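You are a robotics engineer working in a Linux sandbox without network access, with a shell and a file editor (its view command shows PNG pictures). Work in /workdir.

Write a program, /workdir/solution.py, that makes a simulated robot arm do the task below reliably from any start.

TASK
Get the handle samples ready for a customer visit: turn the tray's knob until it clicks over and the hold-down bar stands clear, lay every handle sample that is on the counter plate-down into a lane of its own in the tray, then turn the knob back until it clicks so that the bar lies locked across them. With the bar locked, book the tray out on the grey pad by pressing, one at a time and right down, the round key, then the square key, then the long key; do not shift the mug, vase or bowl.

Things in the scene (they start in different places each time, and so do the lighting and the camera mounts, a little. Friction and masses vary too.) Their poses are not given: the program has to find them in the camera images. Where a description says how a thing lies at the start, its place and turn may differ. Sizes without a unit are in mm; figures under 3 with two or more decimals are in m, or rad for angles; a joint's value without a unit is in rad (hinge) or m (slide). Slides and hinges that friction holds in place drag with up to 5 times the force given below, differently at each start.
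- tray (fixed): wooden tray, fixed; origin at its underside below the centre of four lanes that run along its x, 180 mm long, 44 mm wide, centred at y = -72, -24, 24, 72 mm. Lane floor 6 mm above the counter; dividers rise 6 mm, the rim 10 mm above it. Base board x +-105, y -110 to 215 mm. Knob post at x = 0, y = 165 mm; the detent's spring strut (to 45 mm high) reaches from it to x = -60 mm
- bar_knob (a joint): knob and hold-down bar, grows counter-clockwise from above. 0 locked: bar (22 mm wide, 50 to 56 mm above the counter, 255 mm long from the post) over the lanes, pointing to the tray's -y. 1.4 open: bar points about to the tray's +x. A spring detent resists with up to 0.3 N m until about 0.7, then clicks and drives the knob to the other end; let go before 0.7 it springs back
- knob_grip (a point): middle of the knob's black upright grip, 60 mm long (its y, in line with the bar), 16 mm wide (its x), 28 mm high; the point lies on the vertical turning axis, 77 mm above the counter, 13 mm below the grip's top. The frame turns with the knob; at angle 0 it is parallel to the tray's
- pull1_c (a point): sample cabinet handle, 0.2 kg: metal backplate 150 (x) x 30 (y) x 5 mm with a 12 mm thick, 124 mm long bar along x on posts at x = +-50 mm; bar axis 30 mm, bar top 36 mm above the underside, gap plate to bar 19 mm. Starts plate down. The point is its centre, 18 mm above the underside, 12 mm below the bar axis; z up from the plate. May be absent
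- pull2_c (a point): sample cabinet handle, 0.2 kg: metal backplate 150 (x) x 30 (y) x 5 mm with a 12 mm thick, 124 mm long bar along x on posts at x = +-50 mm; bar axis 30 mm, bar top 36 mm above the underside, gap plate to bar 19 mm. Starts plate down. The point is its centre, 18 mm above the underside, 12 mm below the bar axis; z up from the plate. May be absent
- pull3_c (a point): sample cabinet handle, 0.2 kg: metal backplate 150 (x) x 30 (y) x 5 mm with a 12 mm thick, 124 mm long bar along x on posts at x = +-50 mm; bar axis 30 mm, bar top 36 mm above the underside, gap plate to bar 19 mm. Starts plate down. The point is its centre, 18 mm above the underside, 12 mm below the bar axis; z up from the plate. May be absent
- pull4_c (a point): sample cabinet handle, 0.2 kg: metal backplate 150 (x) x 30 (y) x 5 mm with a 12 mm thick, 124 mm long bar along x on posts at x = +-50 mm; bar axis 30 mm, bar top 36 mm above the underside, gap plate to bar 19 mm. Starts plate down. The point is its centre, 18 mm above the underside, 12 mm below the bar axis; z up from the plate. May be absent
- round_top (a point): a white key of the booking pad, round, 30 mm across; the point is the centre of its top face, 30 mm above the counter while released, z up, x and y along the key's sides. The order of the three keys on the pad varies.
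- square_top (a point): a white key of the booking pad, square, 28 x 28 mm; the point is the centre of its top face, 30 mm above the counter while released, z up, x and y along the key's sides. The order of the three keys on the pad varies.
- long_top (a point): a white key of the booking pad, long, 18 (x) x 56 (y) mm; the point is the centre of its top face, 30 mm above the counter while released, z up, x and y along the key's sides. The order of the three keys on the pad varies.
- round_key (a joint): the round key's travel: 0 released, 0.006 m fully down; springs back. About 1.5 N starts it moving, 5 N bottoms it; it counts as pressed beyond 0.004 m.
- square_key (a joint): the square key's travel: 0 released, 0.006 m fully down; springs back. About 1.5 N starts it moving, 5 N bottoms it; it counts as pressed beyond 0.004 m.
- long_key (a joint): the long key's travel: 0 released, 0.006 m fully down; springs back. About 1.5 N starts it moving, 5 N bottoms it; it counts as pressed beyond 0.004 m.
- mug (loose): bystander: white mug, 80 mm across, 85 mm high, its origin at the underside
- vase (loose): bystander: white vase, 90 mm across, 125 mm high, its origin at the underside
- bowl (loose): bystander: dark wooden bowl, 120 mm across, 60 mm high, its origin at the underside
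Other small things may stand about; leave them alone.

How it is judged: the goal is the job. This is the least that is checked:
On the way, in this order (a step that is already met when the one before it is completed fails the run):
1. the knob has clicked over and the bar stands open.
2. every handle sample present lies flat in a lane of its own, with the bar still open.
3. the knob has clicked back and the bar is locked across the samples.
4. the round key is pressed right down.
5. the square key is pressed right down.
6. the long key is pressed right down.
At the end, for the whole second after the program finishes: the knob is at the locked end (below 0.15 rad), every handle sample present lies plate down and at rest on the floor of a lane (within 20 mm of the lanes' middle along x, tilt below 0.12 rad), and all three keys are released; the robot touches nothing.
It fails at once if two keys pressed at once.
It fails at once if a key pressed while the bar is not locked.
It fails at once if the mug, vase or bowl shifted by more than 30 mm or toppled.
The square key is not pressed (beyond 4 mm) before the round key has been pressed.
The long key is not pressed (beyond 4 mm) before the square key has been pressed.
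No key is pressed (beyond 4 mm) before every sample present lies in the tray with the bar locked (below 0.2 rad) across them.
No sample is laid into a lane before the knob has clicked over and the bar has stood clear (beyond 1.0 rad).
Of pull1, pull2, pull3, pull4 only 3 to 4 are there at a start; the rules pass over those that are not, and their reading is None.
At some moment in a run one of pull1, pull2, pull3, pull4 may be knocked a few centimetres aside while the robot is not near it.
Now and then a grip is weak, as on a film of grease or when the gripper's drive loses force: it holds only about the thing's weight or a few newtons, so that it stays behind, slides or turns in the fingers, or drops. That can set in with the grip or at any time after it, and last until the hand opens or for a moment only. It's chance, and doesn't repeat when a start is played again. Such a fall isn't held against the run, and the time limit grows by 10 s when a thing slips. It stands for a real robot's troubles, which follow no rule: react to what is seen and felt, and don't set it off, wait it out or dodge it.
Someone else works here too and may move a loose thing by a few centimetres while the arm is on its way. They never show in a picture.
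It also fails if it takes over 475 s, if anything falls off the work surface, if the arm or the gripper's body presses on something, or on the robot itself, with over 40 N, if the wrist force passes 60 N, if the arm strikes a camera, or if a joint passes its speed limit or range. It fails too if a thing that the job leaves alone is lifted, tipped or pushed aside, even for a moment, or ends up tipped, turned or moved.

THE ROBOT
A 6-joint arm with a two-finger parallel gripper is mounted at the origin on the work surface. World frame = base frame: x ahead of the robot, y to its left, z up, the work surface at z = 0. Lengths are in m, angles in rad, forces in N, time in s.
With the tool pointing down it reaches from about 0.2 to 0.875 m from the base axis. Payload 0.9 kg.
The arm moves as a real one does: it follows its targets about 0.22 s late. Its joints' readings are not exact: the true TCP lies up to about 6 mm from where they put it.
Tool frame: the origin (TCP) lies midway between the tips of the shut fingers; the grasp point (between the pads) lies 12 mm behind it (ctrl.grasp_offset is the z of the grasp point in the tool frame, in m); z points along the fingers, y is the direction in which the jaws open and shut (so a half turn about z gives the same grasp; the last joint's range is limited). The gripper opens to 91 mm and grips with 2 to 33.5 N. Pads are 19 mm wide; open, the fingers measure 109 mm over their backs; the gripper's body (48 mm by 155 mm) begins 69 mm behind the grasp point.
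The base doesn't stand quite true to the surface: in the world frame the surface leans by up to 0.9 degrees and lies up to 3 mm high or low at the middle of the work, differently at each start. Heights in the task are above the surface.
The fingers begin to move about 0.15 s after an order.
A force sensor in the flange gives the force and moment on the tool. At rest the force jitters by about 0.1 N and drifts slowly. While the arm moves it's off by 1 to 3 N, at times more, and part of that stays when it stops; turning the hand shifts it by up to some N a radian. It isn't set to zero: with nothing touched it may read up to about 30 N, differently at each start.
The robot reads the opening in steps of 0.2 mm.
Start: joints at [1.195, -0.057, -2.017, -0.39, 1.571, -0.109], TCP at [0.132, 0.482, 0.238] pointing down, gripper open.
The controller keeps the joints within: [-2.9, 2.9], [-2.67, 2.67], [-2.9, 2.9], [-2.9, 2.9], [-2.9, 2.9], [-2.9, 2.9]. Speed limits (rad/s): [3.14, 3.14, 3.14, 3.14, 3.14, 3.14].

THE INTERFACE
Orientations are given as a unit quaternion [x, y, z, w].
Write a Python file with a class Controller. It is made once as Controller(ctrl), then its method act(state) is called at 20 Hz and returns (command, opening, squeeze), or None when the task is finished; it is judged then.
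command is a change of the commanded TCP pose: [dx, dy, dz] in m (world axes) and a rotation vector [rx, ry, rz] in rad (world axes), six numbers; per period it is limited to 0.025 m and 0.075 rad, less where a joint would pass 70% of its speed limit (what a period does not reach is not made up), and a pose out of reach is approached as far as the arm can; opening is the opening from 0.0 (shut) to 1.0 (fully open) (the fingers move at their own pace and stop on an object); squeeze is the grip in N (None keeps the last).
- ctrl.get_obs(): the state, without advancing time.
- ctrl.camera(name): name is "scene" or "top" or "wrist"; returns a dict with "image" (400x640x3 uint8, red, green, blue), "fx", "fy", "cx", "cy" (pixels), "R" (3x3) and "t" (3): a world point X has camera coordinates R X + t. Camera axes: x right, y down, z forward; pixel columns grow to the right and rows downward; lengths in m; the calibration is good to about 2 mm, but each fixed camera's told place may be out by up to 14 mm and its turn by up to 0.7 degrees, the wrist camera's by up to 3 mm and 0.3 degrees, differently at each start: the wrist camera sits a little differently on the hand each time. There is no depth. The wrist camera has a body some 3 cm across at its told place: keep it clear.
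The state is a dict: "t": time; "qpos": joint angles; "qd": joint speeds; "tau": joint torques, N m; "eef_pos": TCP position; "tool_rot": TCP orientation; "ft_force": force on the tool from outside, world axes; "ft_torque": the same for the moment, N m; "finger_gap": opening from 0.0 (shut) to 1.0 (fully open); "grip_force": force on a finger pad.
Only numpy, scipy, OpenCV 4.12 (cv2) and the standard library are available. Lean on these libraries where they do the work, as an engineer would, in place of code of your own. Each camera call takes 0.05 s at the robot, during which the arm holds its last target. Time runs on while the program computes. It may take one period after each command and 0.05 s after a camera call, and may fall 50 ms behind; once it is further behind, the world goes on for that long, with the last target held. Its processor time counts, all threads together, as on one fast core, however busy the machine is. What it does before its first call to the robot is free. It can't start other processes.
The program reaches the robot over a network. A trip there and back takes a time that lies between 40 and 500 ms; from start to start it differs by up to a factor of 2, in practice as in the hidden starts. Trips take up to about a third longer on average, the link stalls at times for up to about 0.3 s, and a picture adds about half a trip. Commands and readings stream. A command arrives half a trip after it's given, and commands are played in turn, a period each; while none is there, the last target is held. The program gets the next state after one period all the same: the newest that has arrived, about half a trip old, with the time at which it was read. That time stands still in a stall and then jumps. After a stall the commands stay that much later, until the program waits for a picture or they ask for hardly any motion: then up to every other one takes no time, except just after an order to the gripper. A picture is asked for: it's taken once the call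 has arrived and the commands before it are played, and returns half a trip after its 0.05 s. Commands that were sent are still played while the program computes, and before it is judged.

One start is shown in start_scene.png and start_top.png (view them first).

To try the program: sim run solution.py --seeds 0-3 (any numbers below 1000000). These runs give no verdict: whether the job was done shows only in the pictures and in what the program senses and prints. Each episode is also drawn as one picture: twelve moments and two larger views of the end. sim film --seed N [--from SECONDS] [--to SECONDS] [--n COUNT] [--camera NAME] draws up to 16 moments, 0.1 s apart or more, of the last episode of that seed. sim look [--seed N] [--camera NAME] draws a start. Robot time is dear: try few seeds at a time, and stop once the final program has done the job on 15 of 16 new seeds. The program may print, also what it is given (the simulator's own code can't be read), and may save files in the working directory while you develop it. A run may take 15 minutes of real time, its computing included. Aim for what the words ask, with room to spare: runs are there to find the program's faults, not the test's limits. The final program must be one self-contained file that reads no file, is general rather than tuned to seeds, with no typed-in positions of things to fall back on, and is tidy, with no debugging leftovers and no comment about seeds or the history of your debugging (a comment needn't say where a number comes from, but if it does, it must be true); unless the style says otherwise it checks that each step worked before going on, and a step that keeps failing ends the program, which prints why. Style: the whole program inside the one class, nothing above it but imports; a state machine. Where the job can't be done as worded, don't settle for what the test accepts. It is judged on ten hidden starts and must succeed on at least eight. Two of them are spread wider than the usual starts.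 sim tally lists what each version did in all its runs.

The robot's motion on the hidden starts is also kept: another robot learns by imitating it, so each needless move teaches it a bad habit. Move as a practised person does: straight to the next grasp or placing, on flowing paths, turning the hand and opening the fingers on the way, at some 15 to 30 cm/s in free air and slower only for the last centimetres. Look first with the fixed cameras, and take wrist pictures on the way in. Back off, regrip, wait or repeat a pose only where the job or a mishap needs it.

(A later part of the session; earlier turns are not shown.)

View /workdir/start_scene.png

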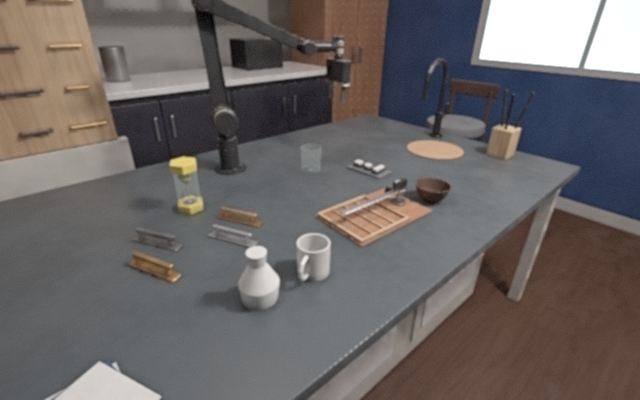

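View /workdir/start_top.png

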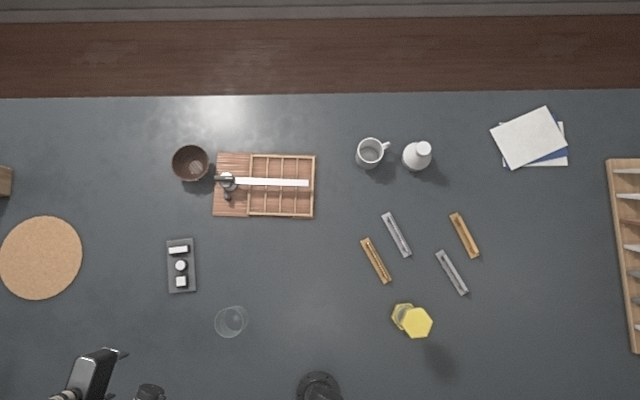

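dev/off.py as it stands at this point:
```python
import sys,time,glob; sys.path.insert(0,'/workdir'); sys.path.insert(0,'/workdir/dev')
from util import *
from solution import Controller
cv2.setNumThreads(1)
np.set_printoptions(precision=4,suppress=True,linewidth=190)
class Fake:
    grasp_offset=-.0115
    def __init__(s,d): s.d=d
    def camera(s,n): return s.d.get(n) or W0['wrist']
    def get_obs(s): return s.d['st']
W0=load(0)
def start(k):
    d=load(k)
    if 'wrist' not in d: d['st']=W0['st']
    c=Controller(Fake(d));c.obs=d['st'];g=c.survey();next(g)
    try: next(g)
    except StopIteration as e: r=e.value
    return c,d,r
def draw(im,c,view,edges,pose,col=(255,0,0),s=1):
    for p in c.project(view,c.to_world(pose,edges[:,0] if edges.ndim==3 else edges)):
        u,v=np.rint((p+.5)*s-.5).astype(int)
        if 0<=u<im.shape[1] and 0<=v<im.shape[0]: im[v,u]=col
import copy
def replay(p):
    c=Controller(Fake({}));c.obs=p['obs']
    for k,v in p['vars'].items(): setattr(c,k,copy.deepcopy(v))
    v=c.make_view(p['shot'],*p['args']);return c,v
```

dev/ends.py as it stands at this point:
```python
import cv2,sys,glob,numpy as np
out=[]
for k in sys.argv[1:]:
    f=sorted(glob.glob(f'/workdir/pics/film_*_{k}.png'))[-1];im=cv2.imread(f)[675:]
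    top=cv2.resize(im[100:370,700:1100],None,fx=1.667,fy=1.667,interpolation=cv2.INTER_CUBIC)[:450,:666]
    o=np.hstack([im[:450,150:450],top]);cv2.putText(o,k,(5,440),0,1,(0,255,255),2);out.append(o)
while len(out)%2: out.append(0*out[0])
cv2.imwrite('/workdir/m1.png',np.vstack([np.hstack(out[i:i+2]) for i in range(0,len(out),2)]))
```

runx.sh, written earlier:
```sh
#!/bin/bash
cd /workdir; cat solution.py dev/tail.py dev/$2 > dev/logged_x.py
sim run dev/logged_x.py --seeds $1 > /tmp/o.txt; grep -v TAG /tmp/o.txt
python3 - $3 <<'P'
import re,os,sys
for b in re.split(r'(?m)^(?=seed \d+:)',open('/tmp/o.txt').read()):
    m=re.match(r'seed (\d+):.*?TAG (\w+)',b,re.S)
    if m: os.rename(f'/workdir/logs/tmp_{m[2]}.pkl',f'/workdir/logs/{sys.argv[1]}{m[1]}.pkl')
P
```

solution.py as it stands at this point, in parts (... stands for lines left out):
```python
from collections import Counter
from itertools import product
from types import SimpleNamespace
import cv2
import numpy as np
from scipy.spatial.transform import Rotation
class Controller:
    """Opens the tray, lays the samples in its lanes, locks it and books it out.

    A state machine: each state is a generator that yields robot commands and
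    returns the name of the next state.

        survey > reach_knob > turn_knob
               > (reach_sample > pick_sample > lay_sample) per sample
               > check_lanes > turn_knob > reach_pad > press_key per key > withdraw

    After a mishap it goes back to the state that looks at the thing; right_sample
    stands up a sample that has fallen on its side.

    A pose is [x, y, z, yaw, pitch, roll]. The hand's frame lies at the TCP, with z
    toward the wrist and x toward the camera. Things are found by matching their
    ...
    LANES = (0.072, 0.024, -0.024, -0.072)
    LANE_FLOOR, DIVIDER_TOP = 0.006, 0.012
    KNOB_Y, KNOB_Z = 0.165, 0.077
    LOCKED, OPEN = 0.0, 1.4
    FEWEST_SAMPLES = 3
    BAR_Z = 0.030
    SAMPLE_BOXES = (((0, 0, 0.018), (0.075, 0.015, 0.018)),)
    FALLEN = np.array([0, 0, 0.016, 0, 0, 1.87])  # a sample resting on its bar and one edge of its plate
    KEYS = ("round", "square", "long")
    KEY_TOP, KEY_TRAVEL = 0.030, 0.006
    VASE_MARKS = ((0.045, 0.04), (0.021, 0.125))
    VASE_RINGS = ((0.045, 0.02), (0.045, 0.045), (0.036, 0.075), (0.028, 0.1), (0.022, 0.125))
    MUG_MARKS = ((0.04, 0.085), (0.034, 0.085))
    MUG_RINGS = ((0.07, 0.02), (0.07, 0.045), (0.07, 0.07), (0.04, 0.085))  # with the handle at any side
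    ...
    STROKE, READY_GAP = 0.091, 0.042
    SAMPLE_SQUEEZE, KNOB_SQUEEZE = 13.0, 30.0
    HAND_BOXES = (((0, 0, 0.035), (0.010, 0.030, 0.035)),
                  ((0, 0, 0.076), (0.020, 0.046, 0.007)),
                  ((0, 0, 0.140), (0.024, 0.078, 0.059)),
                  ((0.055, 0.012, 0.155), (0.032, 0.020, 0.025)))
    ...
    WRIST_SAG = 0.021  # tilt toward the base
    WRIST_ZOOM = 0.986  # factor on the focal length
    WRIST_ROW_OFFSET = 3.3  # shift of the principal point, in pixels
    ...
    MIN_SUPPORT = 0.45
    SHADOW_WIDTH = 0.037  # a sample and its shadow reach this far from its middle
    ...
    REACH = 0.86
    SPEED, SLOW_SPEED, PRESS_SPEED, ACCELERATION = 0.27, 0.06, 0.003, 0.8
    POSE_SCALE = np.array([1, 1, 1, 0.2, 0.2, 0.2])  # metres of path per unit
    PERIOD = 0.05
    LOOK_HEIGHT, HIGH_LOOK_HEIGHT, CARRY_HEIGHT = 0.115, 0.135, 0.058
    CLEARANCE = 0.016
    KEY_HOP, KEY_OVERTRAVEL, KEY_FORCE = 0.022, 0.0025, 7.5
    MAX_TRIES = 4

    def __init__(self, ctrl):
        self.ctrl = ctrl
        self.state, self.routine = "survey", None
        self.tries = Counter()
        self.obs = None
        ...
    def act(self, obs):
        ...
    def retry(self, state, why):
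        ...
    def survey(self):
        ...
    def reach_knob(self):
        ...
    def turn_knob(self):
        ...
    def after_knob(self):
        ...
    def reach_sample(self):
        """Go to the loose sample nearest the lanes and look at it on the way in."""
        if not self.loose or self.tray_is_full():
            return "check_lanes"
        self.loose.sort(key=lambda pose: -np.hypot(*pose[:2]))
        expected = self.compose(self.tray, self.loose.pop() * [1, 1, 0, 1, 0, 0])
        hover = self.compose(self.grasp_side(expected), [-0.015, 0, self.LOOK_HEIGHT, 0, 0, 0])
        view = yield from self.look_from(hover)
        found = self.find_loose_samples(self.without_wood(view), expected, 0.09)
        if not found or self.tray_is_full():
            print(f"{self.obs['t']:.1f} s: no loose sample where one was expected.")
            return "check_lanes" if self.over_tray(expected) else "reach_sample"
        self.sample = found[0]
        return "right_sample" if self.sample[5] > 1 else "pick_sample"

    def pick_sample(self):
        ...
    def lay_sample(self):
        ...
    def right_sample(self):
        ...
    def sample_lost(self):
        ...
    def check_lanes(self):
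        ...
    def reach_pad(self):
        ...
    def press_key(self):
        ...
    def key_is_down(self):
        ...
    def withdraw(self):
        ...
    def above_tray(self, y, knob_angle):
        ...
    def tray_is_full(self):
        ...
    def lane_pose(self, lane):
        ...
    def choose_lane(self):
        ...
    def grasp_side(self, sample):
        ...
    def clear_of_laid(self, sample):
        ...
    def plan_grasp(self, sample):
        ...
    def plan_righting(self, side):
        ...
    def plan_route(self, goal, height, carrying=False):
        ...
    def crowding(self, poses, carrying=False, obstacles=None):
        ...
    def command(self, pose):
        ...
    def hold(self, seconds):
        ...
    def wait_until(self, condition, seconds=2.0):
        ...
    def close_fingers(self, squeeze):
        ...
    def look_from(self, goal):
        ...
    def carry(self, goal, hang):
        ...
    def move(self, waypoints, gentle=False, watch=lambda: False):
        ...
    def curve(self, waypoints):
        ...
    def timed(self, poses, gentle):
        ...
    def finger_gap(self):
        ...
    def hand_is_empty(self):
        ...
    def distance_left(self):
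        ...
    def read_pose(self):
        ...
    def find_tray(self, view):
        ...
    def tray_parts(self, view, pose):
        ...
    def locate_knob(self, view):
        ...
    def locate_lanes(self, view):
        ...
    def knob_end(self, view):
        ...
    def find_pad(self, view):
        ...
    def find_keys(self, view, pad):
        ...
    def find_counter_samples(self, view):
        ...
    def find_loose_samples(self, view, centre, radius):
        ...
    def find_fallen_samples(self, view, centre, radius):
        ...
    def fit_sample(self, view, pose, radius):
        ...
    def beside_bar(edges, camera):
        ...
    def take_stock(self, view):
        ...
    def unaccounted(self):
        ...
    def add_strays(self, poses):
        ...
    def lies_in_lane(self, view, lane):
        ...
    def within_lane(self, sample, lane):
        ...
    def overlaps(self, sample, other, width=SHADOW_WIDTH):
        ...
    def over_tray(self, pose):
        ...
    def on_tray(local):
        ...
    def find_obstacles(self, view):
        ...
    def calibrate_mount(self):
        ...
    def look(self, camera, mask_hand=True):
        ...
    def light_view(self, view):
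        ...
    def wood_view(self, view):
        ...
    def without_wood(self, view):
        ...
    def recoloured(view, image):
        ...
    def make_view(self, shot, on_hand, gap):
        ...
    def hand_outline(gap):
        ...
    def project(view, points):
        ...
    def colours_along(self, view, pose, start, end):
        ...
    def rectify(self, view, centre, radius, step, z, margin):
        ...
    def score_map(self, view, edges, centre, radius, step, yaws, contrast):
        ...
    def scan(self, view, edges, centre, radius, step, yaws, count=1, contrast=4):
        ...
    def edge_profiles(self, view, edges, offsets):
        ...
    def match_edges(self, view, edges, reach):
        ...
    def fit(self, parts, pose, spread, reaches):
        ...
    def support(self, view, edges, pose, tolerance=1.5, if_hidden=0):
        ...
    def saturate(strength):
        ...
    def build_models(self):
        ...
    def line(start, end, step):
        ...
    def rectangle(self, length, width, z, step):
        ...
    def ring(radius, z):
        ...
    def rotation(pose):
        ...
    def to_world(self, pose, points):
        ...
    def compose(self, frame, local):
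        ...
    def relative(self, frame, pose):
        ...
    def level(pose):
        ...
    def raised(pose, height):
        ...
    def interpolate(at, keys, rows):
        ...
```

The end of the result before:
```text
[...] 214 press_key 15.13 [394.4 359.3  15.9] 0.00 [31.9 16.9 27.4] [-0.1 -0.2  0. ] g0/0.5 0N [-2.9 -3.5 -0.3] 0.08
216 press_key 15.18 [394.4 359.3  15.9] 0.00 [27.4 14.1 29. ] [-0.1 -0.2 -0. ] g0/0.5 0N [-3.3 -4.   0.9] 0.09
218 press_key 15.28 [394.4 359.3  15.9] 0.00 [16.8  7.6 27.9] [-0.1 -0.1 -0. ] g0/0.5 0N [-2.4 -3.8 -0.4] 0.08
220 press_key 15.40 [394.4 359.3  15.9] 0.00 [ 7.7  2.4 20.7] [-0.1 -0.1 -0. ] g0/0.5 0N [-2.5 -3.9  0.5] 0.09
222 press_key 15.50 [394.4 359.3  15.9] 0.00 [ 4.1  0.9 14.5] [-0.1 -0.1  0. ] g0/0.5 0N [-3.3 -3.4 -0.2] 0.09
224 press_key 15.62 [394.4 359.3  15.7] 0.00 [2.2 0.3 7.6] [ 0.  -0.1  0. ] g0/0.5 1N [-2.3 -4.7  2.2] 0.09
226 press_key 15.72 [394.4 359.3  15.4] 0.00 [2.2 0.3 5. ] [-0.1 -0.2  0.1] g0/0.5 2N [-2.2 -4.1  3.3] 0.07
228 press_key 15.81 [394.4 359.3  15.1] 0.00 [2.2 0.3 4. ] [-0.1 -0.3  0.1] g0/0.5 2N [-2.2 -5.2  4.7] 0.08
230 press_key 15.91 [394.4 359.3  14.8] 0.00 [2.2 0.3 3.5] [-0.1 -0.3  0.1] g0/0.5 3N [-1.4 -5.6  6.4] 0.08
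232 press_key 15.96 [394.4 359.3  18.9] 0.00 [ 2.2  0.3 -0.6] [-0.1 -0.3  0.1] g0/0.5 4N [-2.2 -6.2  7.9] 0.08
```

```bash
cd /workdir/dev; python3 - <<'P'
from off import *
np.set_printoptions(precision=0)
for k,t in (('d95',12.7),('118',12.4),('d3',11.0),('t99',12.4),('t103',11.6),('s103',11.6)):
    L,P=readlog(k);T=np.array([r[1]['t'] for r in L]);X=np.array([r[1]['eef_pos'] for r in L])
    p=P[3];e=p['vars']['pose'].copy();e[2]=p['vars']['tray'][2]+.018
    for dt in(-.05,.05):
        x=np.array([np.interp(t+dt,T,X[:,i]) for i in range(3)]);print(k,t,'picture obs',round(p['t'],2),'d',(x-e[:3])*1e3,'xy',round(np.linalg.norm((x-e[:3])[:2])*1e3),'3d',round(np.linalg.norm(x-e[:3])*1e3))
P
```

```text
d95 12.7 picture obs 13.04 d [ 13.  42. 101.] xy 44 3d 110
d95 12.7 picture obs 13.04 d [ 11.  34. 101.] xy 35 3d 107
118 12.4 picture obs 13.64 d [ 22. 176.  98.] xy 177 3d 203
118 12.4 picture obs 13.64 d [ 19. 154.  99.] xy 155 3d 184
d3 11.0 picture obs 12.47 d [-130.  256.   98.] xy 288 3d 304
d3 11.0 picture obs 12.47 d [-118.  234.   98.] xy 262 3d 280
t99 12.4 picture obs 13.09 d [30. 55. 99.] xy 62 3d 117
t99 12.4 picture obs 13.09 d [26. 49. 99.] xy 56 3d 113
t103 11.6 picture obs 12.44 d [-15.  97.  99.] xy 98 3d 140
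t103 11.6 picture obs 12.44 d [-12.  76.  99.] xy 77 3d 126
s103 11.6 picture obs 12.44 d [-15.  97.  99.] xy 98 3d 140
s103 11.6 picture obs 12.44 d [-12.  76.  99.] xy 77 3d 126
```

```bash
cd /workdir && sim film --seed 1001 --from 12.4 --to 13.9 --n 16 --camera wrist
```

View /workdir/pics/part_5_1001.png

```text
picture: /workdir/pics/part_5_1001.png
```

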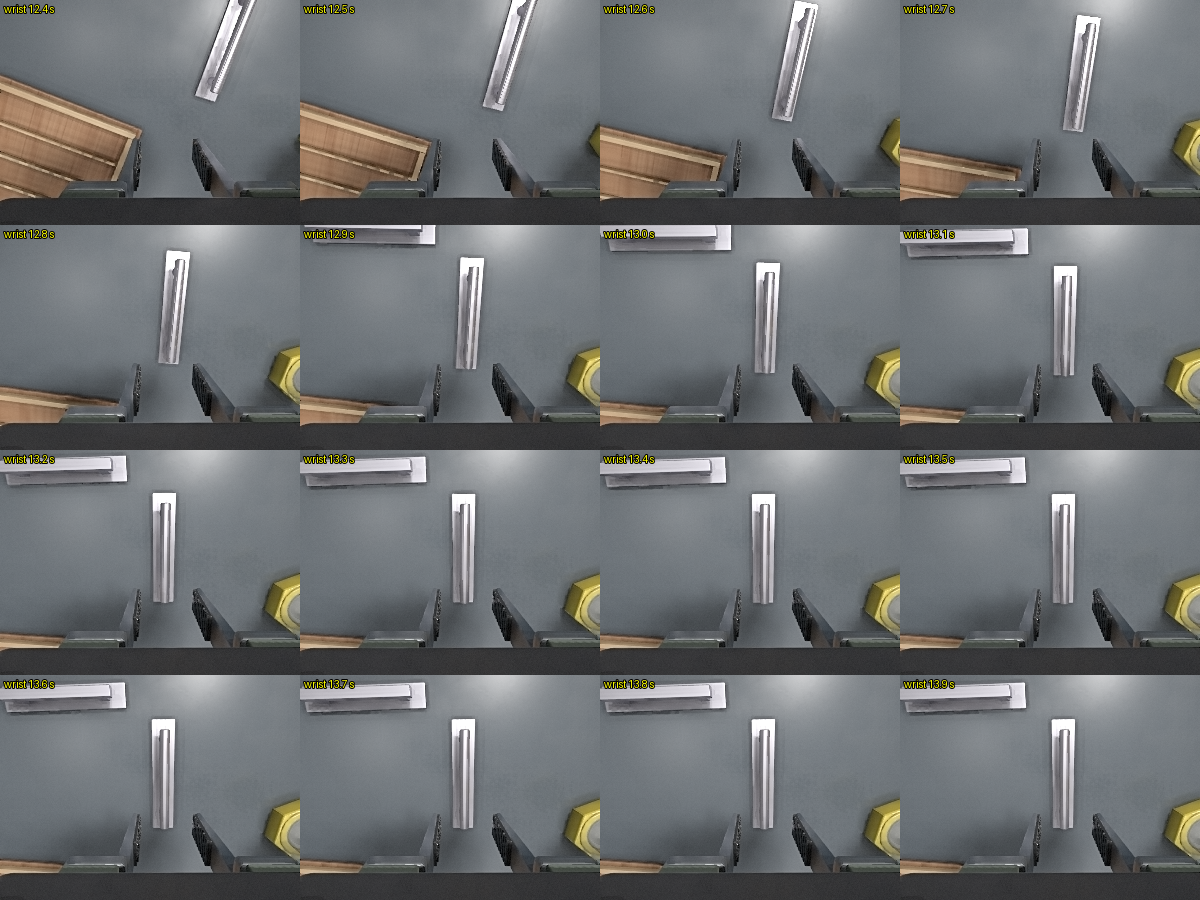

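```bash
cd /workdir && sed -i 's/MAX_TRIES = 4/MAX_TRIES = 6/; s/"right_sample" if self.sample\[5\] > 1 else/"right_sample" if self.sample[5] > self.FALLEN[5] \/ 2 else/' solution.py && grep -n "MAX_TRIES =\|FALLEN\[5\]" solution.py && sed -n 84,112p solution.py && sed -n 225,350p solution.py && python3 - <<'P'
import re
s=open('/workdir/solution.py').read()
for n in re.findall(r'def (\w+)',s)+re.findall(r'\b([A-Z][A-Z_]{2,})\b',s):
    if len(re.findall(r'\b'+n+r'\b',s))<2: print('once:',n)
P
```

```text
70:    MAX_TRIES = 6
178:        return "right_sample" if self.sample[5] > self.FALLEN[5] / 2 else "pick_sample"
        self.places, self.loose = [], []  # where samples lay, and those still to be laid; in the tray's frame
        self.sample_count, self.filled = 0, set()
        self.sample = self.grasp = None
        self.keys, self.unpressed = {}, list(self.KEYS)
        self.free_force, self.key_depth = 0.0, self.KEY_TRAVEL + self.KEY_OVERTRAVEL
        self.build_models()

    def act(self, obs):
        self.obs = obs
        while self.state not in ("done", "failed"):
            if self.routine is None:
                self.routine = getattr(self, self.state)()
            try:
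                return next(self.routine)
            except StopIteration as end:
                self.state, self.routine = end.value, None
        return None

    def retry(self, state, why):
        """Go back to a state after a mishap, unless it keeps happening."""
        self.tries[why] += 1
        if self.tries[why] >= self.MAX_TRIES:
            print(f"Giving up: {why}, {self.MAX_TRIES} times.")
            return "failed"
        print(f"{self.obs['t']:.1f} s: {why}; trying again.")
        return state

    # ------------------------------------------------------------------ states

        self.locate_lanes(view)
        self.take_stock(self.without_wood(view))
        if self.loose or self.unaccounted() > 0:
            return self.retry("reach_sample", "not every sample lies in a lane")
        self.knob_goal = self.LOCKED
        return "turn_knob"

    def reach_pad(self):
        """Look at the keys on the way in, the hand's narrow side toward things near the base."""
        pad = self.compose(self.tray, self.pad)
        hover = np.array([pad[0] - 0.04, pad[1], pad[2] + self.HIGH_LOOK_HEIGHT, 0, 0, 0])
        view = yield from self.look_from(hover)
        self.keys = self.find_keys(view, pad)
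        if not self.keys:
            return self.retry("reach_pad", "the keys are not in sight")
        self.free_force = self.obs["ft_force"][2]
        return "press_key"

    def press_key(self):
        """Press the next key until the force shows that it has bottomed."""
        name = self.unpressed[0]
        top = self.keys[name]
        above = np.r_[top + [0, 0, self.KEY_HOP], self.pose[3:]]
        down = self.raised(above, -self.KEY_HOP - self.key_depth)
        rise = self.raised(self.pose, max(above[2] - self.pose[2], 0))
        self.gap = 0.0
        yield from self.move([rise, above, down], gentle=True)
        yield from self.wait_until(self.key_is_down, 0.7)
        while not self.key_is_down():
            if self.pose[2] < down[2] - 0.012:
                return self.retry("reach_pad", f"the {name} key did not go down")
            yield self.command(self.raised(self.pose, -self.PRESS_SPEED * self.PERIOD))
        self.key_depth = top[2] - self.obs["eef_pos"][2] + self.KEY_OVERTRAVEL
        self.unpressed.pop(0)
        return "press_key" if self.unpressed else "withdraw"

    def key_is_down(self):
        return self.distance_left() < 0.012 and self.obs["ft_force"][2] - self.free_force > self.KEY_FORCE

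    def withdraw(self):
        yield from self.move([self.raised(self.pose, 0.06)])
        print("The samples are locked in the tray and the tray is booked out.")
        return "done"

    # ------------------------------------------------------------------ planning

    def above_tray(self, y, knob_angle):
        """A pose to look from, the hand already turned to take the knob at an angle."""
        return self.compose(self.level(self.tray), [0, y, self.HIGH_LOOK_HEIGHT, knob_angle - np.pi / 2, 0, 0])

    def tray_is_full(self):
        return len(self.filled) == len(self.LANES)

    def lane_pose(self, lane):
        return self.compose(self.tray, [0, lane, self.LANE_FLOOR, 0, 0, 0])

    def choose_lane(self):
        """Fill from the far side, so that no sample is carried over another."""
        free = [lane for lane in self.LANES if lane not in self.filled]
        free = free[-(len(self.loose) + 1):]
        if self.grasp[4] and free[0] == self.LANES[0] and len(free) > 1:
            return free[1]  # a leaning hand hangs too low beside the knob
        return free[0]

    def grasp_side(self, sample):
        """The sample's pose, turned by a half turn if that suits the wrist better."""
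        bearing = np.arctan2(sample[1], sample[0])
        yaws = [sample[3] + turn * np.pi for turn in range(-2, 3)]
        yaw = min((yaw for yaw in yaws if abs(yaw - bearing) < 2.4),
                  key=lambda yaw: abs(yaw - self.tray[3]) + abs(yaw - self.pose[3]) / 2)
        return np.r_[sample[:3], yaw, 0, 0]

    def clear_of_laid(self, sample):
        """A stray's pose, shifted a little if a finger would come down on the bar of a laid sample."""
        local = self.relative(self.tray, sample)
        offsets = local[1] - np.array(list(self.filled))
        local[1] += self.on_tray(local) * np.sign(offsets) @ np.clip(0.038 - np.abs(offsets), 0, 0.011)
        return self.compose(self.tray, local)

    def plan_grasp(self, sample):
        """The hand's pose on the sample and the way there. Beside something tall, the
        hand leans along the bar until its body is clear."""
        options = []
        for lean in (0, 0.3, -0.3, 0.5, -0.5, 0.65, -0.65):
            grasp = self.compose([0.025 * lean, 0, self.BAR_Z, 0, lean, 0],
                                 [0, 0, self.ctrl.grasp_offset - 0.002, 0, 0, 0])
            goal = self.compose(sample, grasp)
            path = [self.raised(goal, 0.065), goal]
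            options.append((0.02 * abs(lean) + self.crowding(self.curve(path)), grasp, path))
        return min(options, key=lambda option: option[0])[1:]

    def plan_righting(self, side):
        """The leaning hand's poses before and after tipping a sample upright, at the roomiest
        of the places where samples lay. side is 1 if the bar is toward the hand's -y, else -1."""
        bars = [self.to_world(pose, self.sample_edges[::4, 0] + [0, 0, self.BAR_Z]) for pose in self.loose]
        clutter = np.vstack([self.obstacles, self.lane_edges[::4, 0] + [0, 0, self.BAR_Z], *bars])
        options = []
        for place, turn in product(self.places, (-np.pi, 0, np.pi)):
            place = self.compose(self.tray, place + [0, 0, 0, turn, 0, 0])
            poses = np.array([self.compose(place, [0, side * y, 0.014, 0, 0, -0.75 * side]) for y in (0, 0.055)])
            if abs(place[3] - np.arctan2(place[1], place[0])) < 2.2:
                way = np.linalg.norm((place - self.pose) * self.POSE_SCALE)
                options.append((0.01 * way + self.crowding(poses, True, clutter), poses))
        return min(options, key=lambda option: option[0])[1]

    def plan_route(self, goal, height, carrying=False):
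        """Waypoints up, across and down to a goal, bowing round or over what is in the way."""
        start = self.pose
        side = np.array([start[1] - goal[1], goal[0] - start[0], 0, 0, 0, 0])
        side /= np.linalg.norm(side) + 1e-9
        options = []
        for lift, bow in product((0, 0.05, 0.09), (0, 0.04, -0.04, 0.08, -0.08, 0.13, -0.13)):
            level = self.tray[2] + height + lift
            first, last = (self.raised(end, max(level - end[2], 0)) for end in (start, goal))
            middle = [(first + last) / 2 + bow * side] if bow else []
            if first[2] > last[2] + 0.05:  # coming from high up: stay there until nearly arrived
                middle = [np.r_[last[:2] + 0.3 * (first - last)[:2], first[2], last[3:] + 0.3 * (first - last)[3:]]]
            path = [first, *middle, last, goal]
            crowding = self.crowding(self.curve(path), carrying)
            if not options and crowding == 0:
                return path
            options.append((0.3 * lift + 0.1 * abs(bow) + crowding, path))
        return min(options, key=lambda option: option[0])[1]

    def crowding(self, poses, carrying=False, obstacles=None):
        """A cost for how far a path comes within the clearance of the obstacles."""
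once: __init__
once: act
once: MORPH_CLOSE
once: RETR_EXTERNAL
once: CHAIN_APPROX_NONE
once: MORPH_OPEN
once: WARP_INVERSE_MAP
once: TM_CCORR
```

```bash
cd /workdir && sim run solution.py --seeds 2000-2003 | grep -v drawn; python3 dev/ends.py 2000 2001 2002 2003
```

View /workdir/m1.png

```text
seed 2000: ran (84.03 s, 9.68 s of it while the program computed)
  peaks (forces smoothed over 0.04 s; joint_speed as a share of its limit): {'wrist_N': 26.83, 'joint_speed': 0.43}; upsets: ['pull1 was moved 18 mm at 11.8 s', 'pull2 knocked at 52.0 s']
  printed:
    15.0 s: sample 1 slipped from the fingers; trying again.
    50.0 s: not every sample lies in a lane; trying again.
    52.7 s: no loose sample where one was expected.
    56.7 s: not every sample lies in a lane; trying again.
    59.2 s: no loose sample where one was expected.
    63.1 s: not every sample lies in a lane; trying again.
    65.6 s: no loose sample where one was expected.
    69.4 s: not every sample lies in a lane; trying again.
    72.0 s: no loose sample where one was expected.
    75.7 s: not every sample lies in a lane; trying again.
    78.2 s: no loose sample where one was expected.
    Giving up: not every sample lies in a lane, 6 times.
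seed 2001: ran (48.73 s, 1.32 s of it while the program computed)
  peaks (forces smoothed over 0.04 s; joint_speed as a share of its limit): {'wrist_N': 27.39, 'joint_speed': 0.45}
  printed:
    The samples are locked in the tray and the tray is booked out.
seed 2002: ran (58.42 s, 1.93 s of it while the program computed)
  peaks (forces smoothed over 0.04 s; joint_speed as a share of its limit): {'wrist_N': 22.4, 'joint_speed': 0.45}
  printed:
    15.9 s: sample 1 slipped from the fingers; trying again.
    The samples are locked in the tray and the tray is booked out.
seed 2003: ran (50.0 s, 1.23 s of it while the program computed)
  peaks (forces smoothed over 0.04 s; joint_speed as a share of its limit): {'wrist_N': 31.81, 'joint_speed': 0.45}
  printed:
    The samples are locked in the tray and the tray is booked out.
4 run
```

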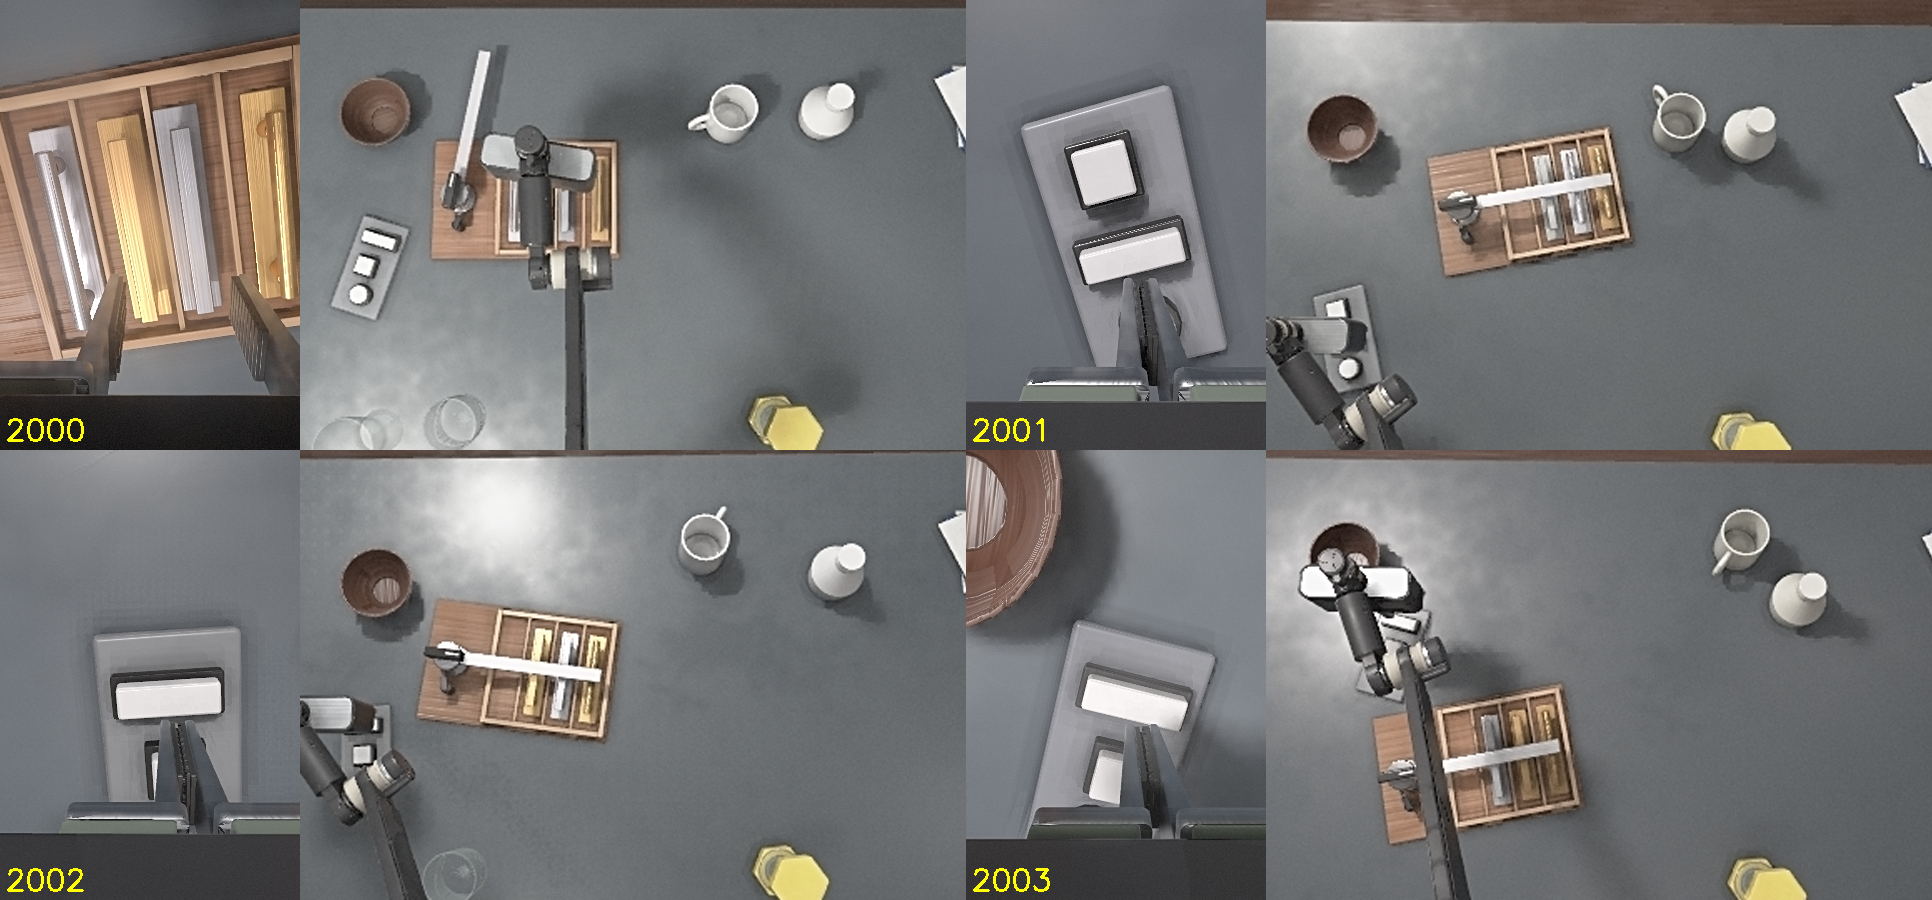

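```bash
cd /workdir && cat > dev/tail_stop.py <<'P'

Base2=Controller
class Controller(Base2):
    def check_lanes(s):
        r=yield from super().check_lanes()
        print(r,s.filled);return 'done'
P
dev/runx.sh 2000 tail_stop.py z; cd dev; cat > t_m.py <<'P'
from off import *
np.set_printoptions(precision=3)
out=[]
for k in sys.argv[1:]:
    L,P=readlog(k);p=[p for p in P if p['state']=='check_lanes' and p['args'][0]][0]
    c,v=replay(p);c.locate_lanes(v);w=c.without_wood(v)
    print(k,[round(c.fit_sample(w,c.lane_pose(l),.017)[0],2) for l in c.LANES])
    r,g,b=cv2.split(np.log(cv2.GaussianBlur(v.image.astype(np.float32),(0,0),.7)+12))
    f=lambda a,lo,hi:cv2.applyColorMap(np.clip((a-lo)/(hi-lo)*255,0,255).astype(np.uint8),cv2.COLORMAP_JET)[...,::-1]
    out+=[x[20:340,100:540] for x in(v.image,w.image,f(r-g,0,.4),f(g-b-.6*(r-g),-.1,.5))]
save('../m1.png',grid(out,4))
P
python3 t_m.py z2000 129 110 t99 k100
```

View /workdir/m1.png

```text
seed 2000: ran (46.69 s, 2.27 s of it while the program computed)
  peaks (forces smoothed over 0.04 s; joint_speed as a share of its limit): {'wrist_N': 26.27, 'joint_speed': 0.43}; upsets: ['pull1 was moved 18 mm at 11.9 s']
  printed:
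    44.7 s: not every sample lies in a lane; trying again.
    reach_sample {0.072, -0.024, -0.072}
seed 2000 drawn, picture: /workdir/pics/film_180_2000.png
1 run
z2000 [np.float64(0.89), np.float64(0.0), np.float64(0.99), np.float64(0.89)]
129 [np.float64(0.99), np.float64(0.56), np.float64(0.97), np.float64(0.98)]
110 [np.float64(0.0), np.float64(0.98), np.float64(0.95), np.float64(0.95)]
t99 [np.float64(0.95), np.float64(0.92), np.float64(0.98), np.float64(0.99)]
k100 [np.float64(0.88), np.float64(0.94), np.float64(0.98), np.float64(0.99)]
```

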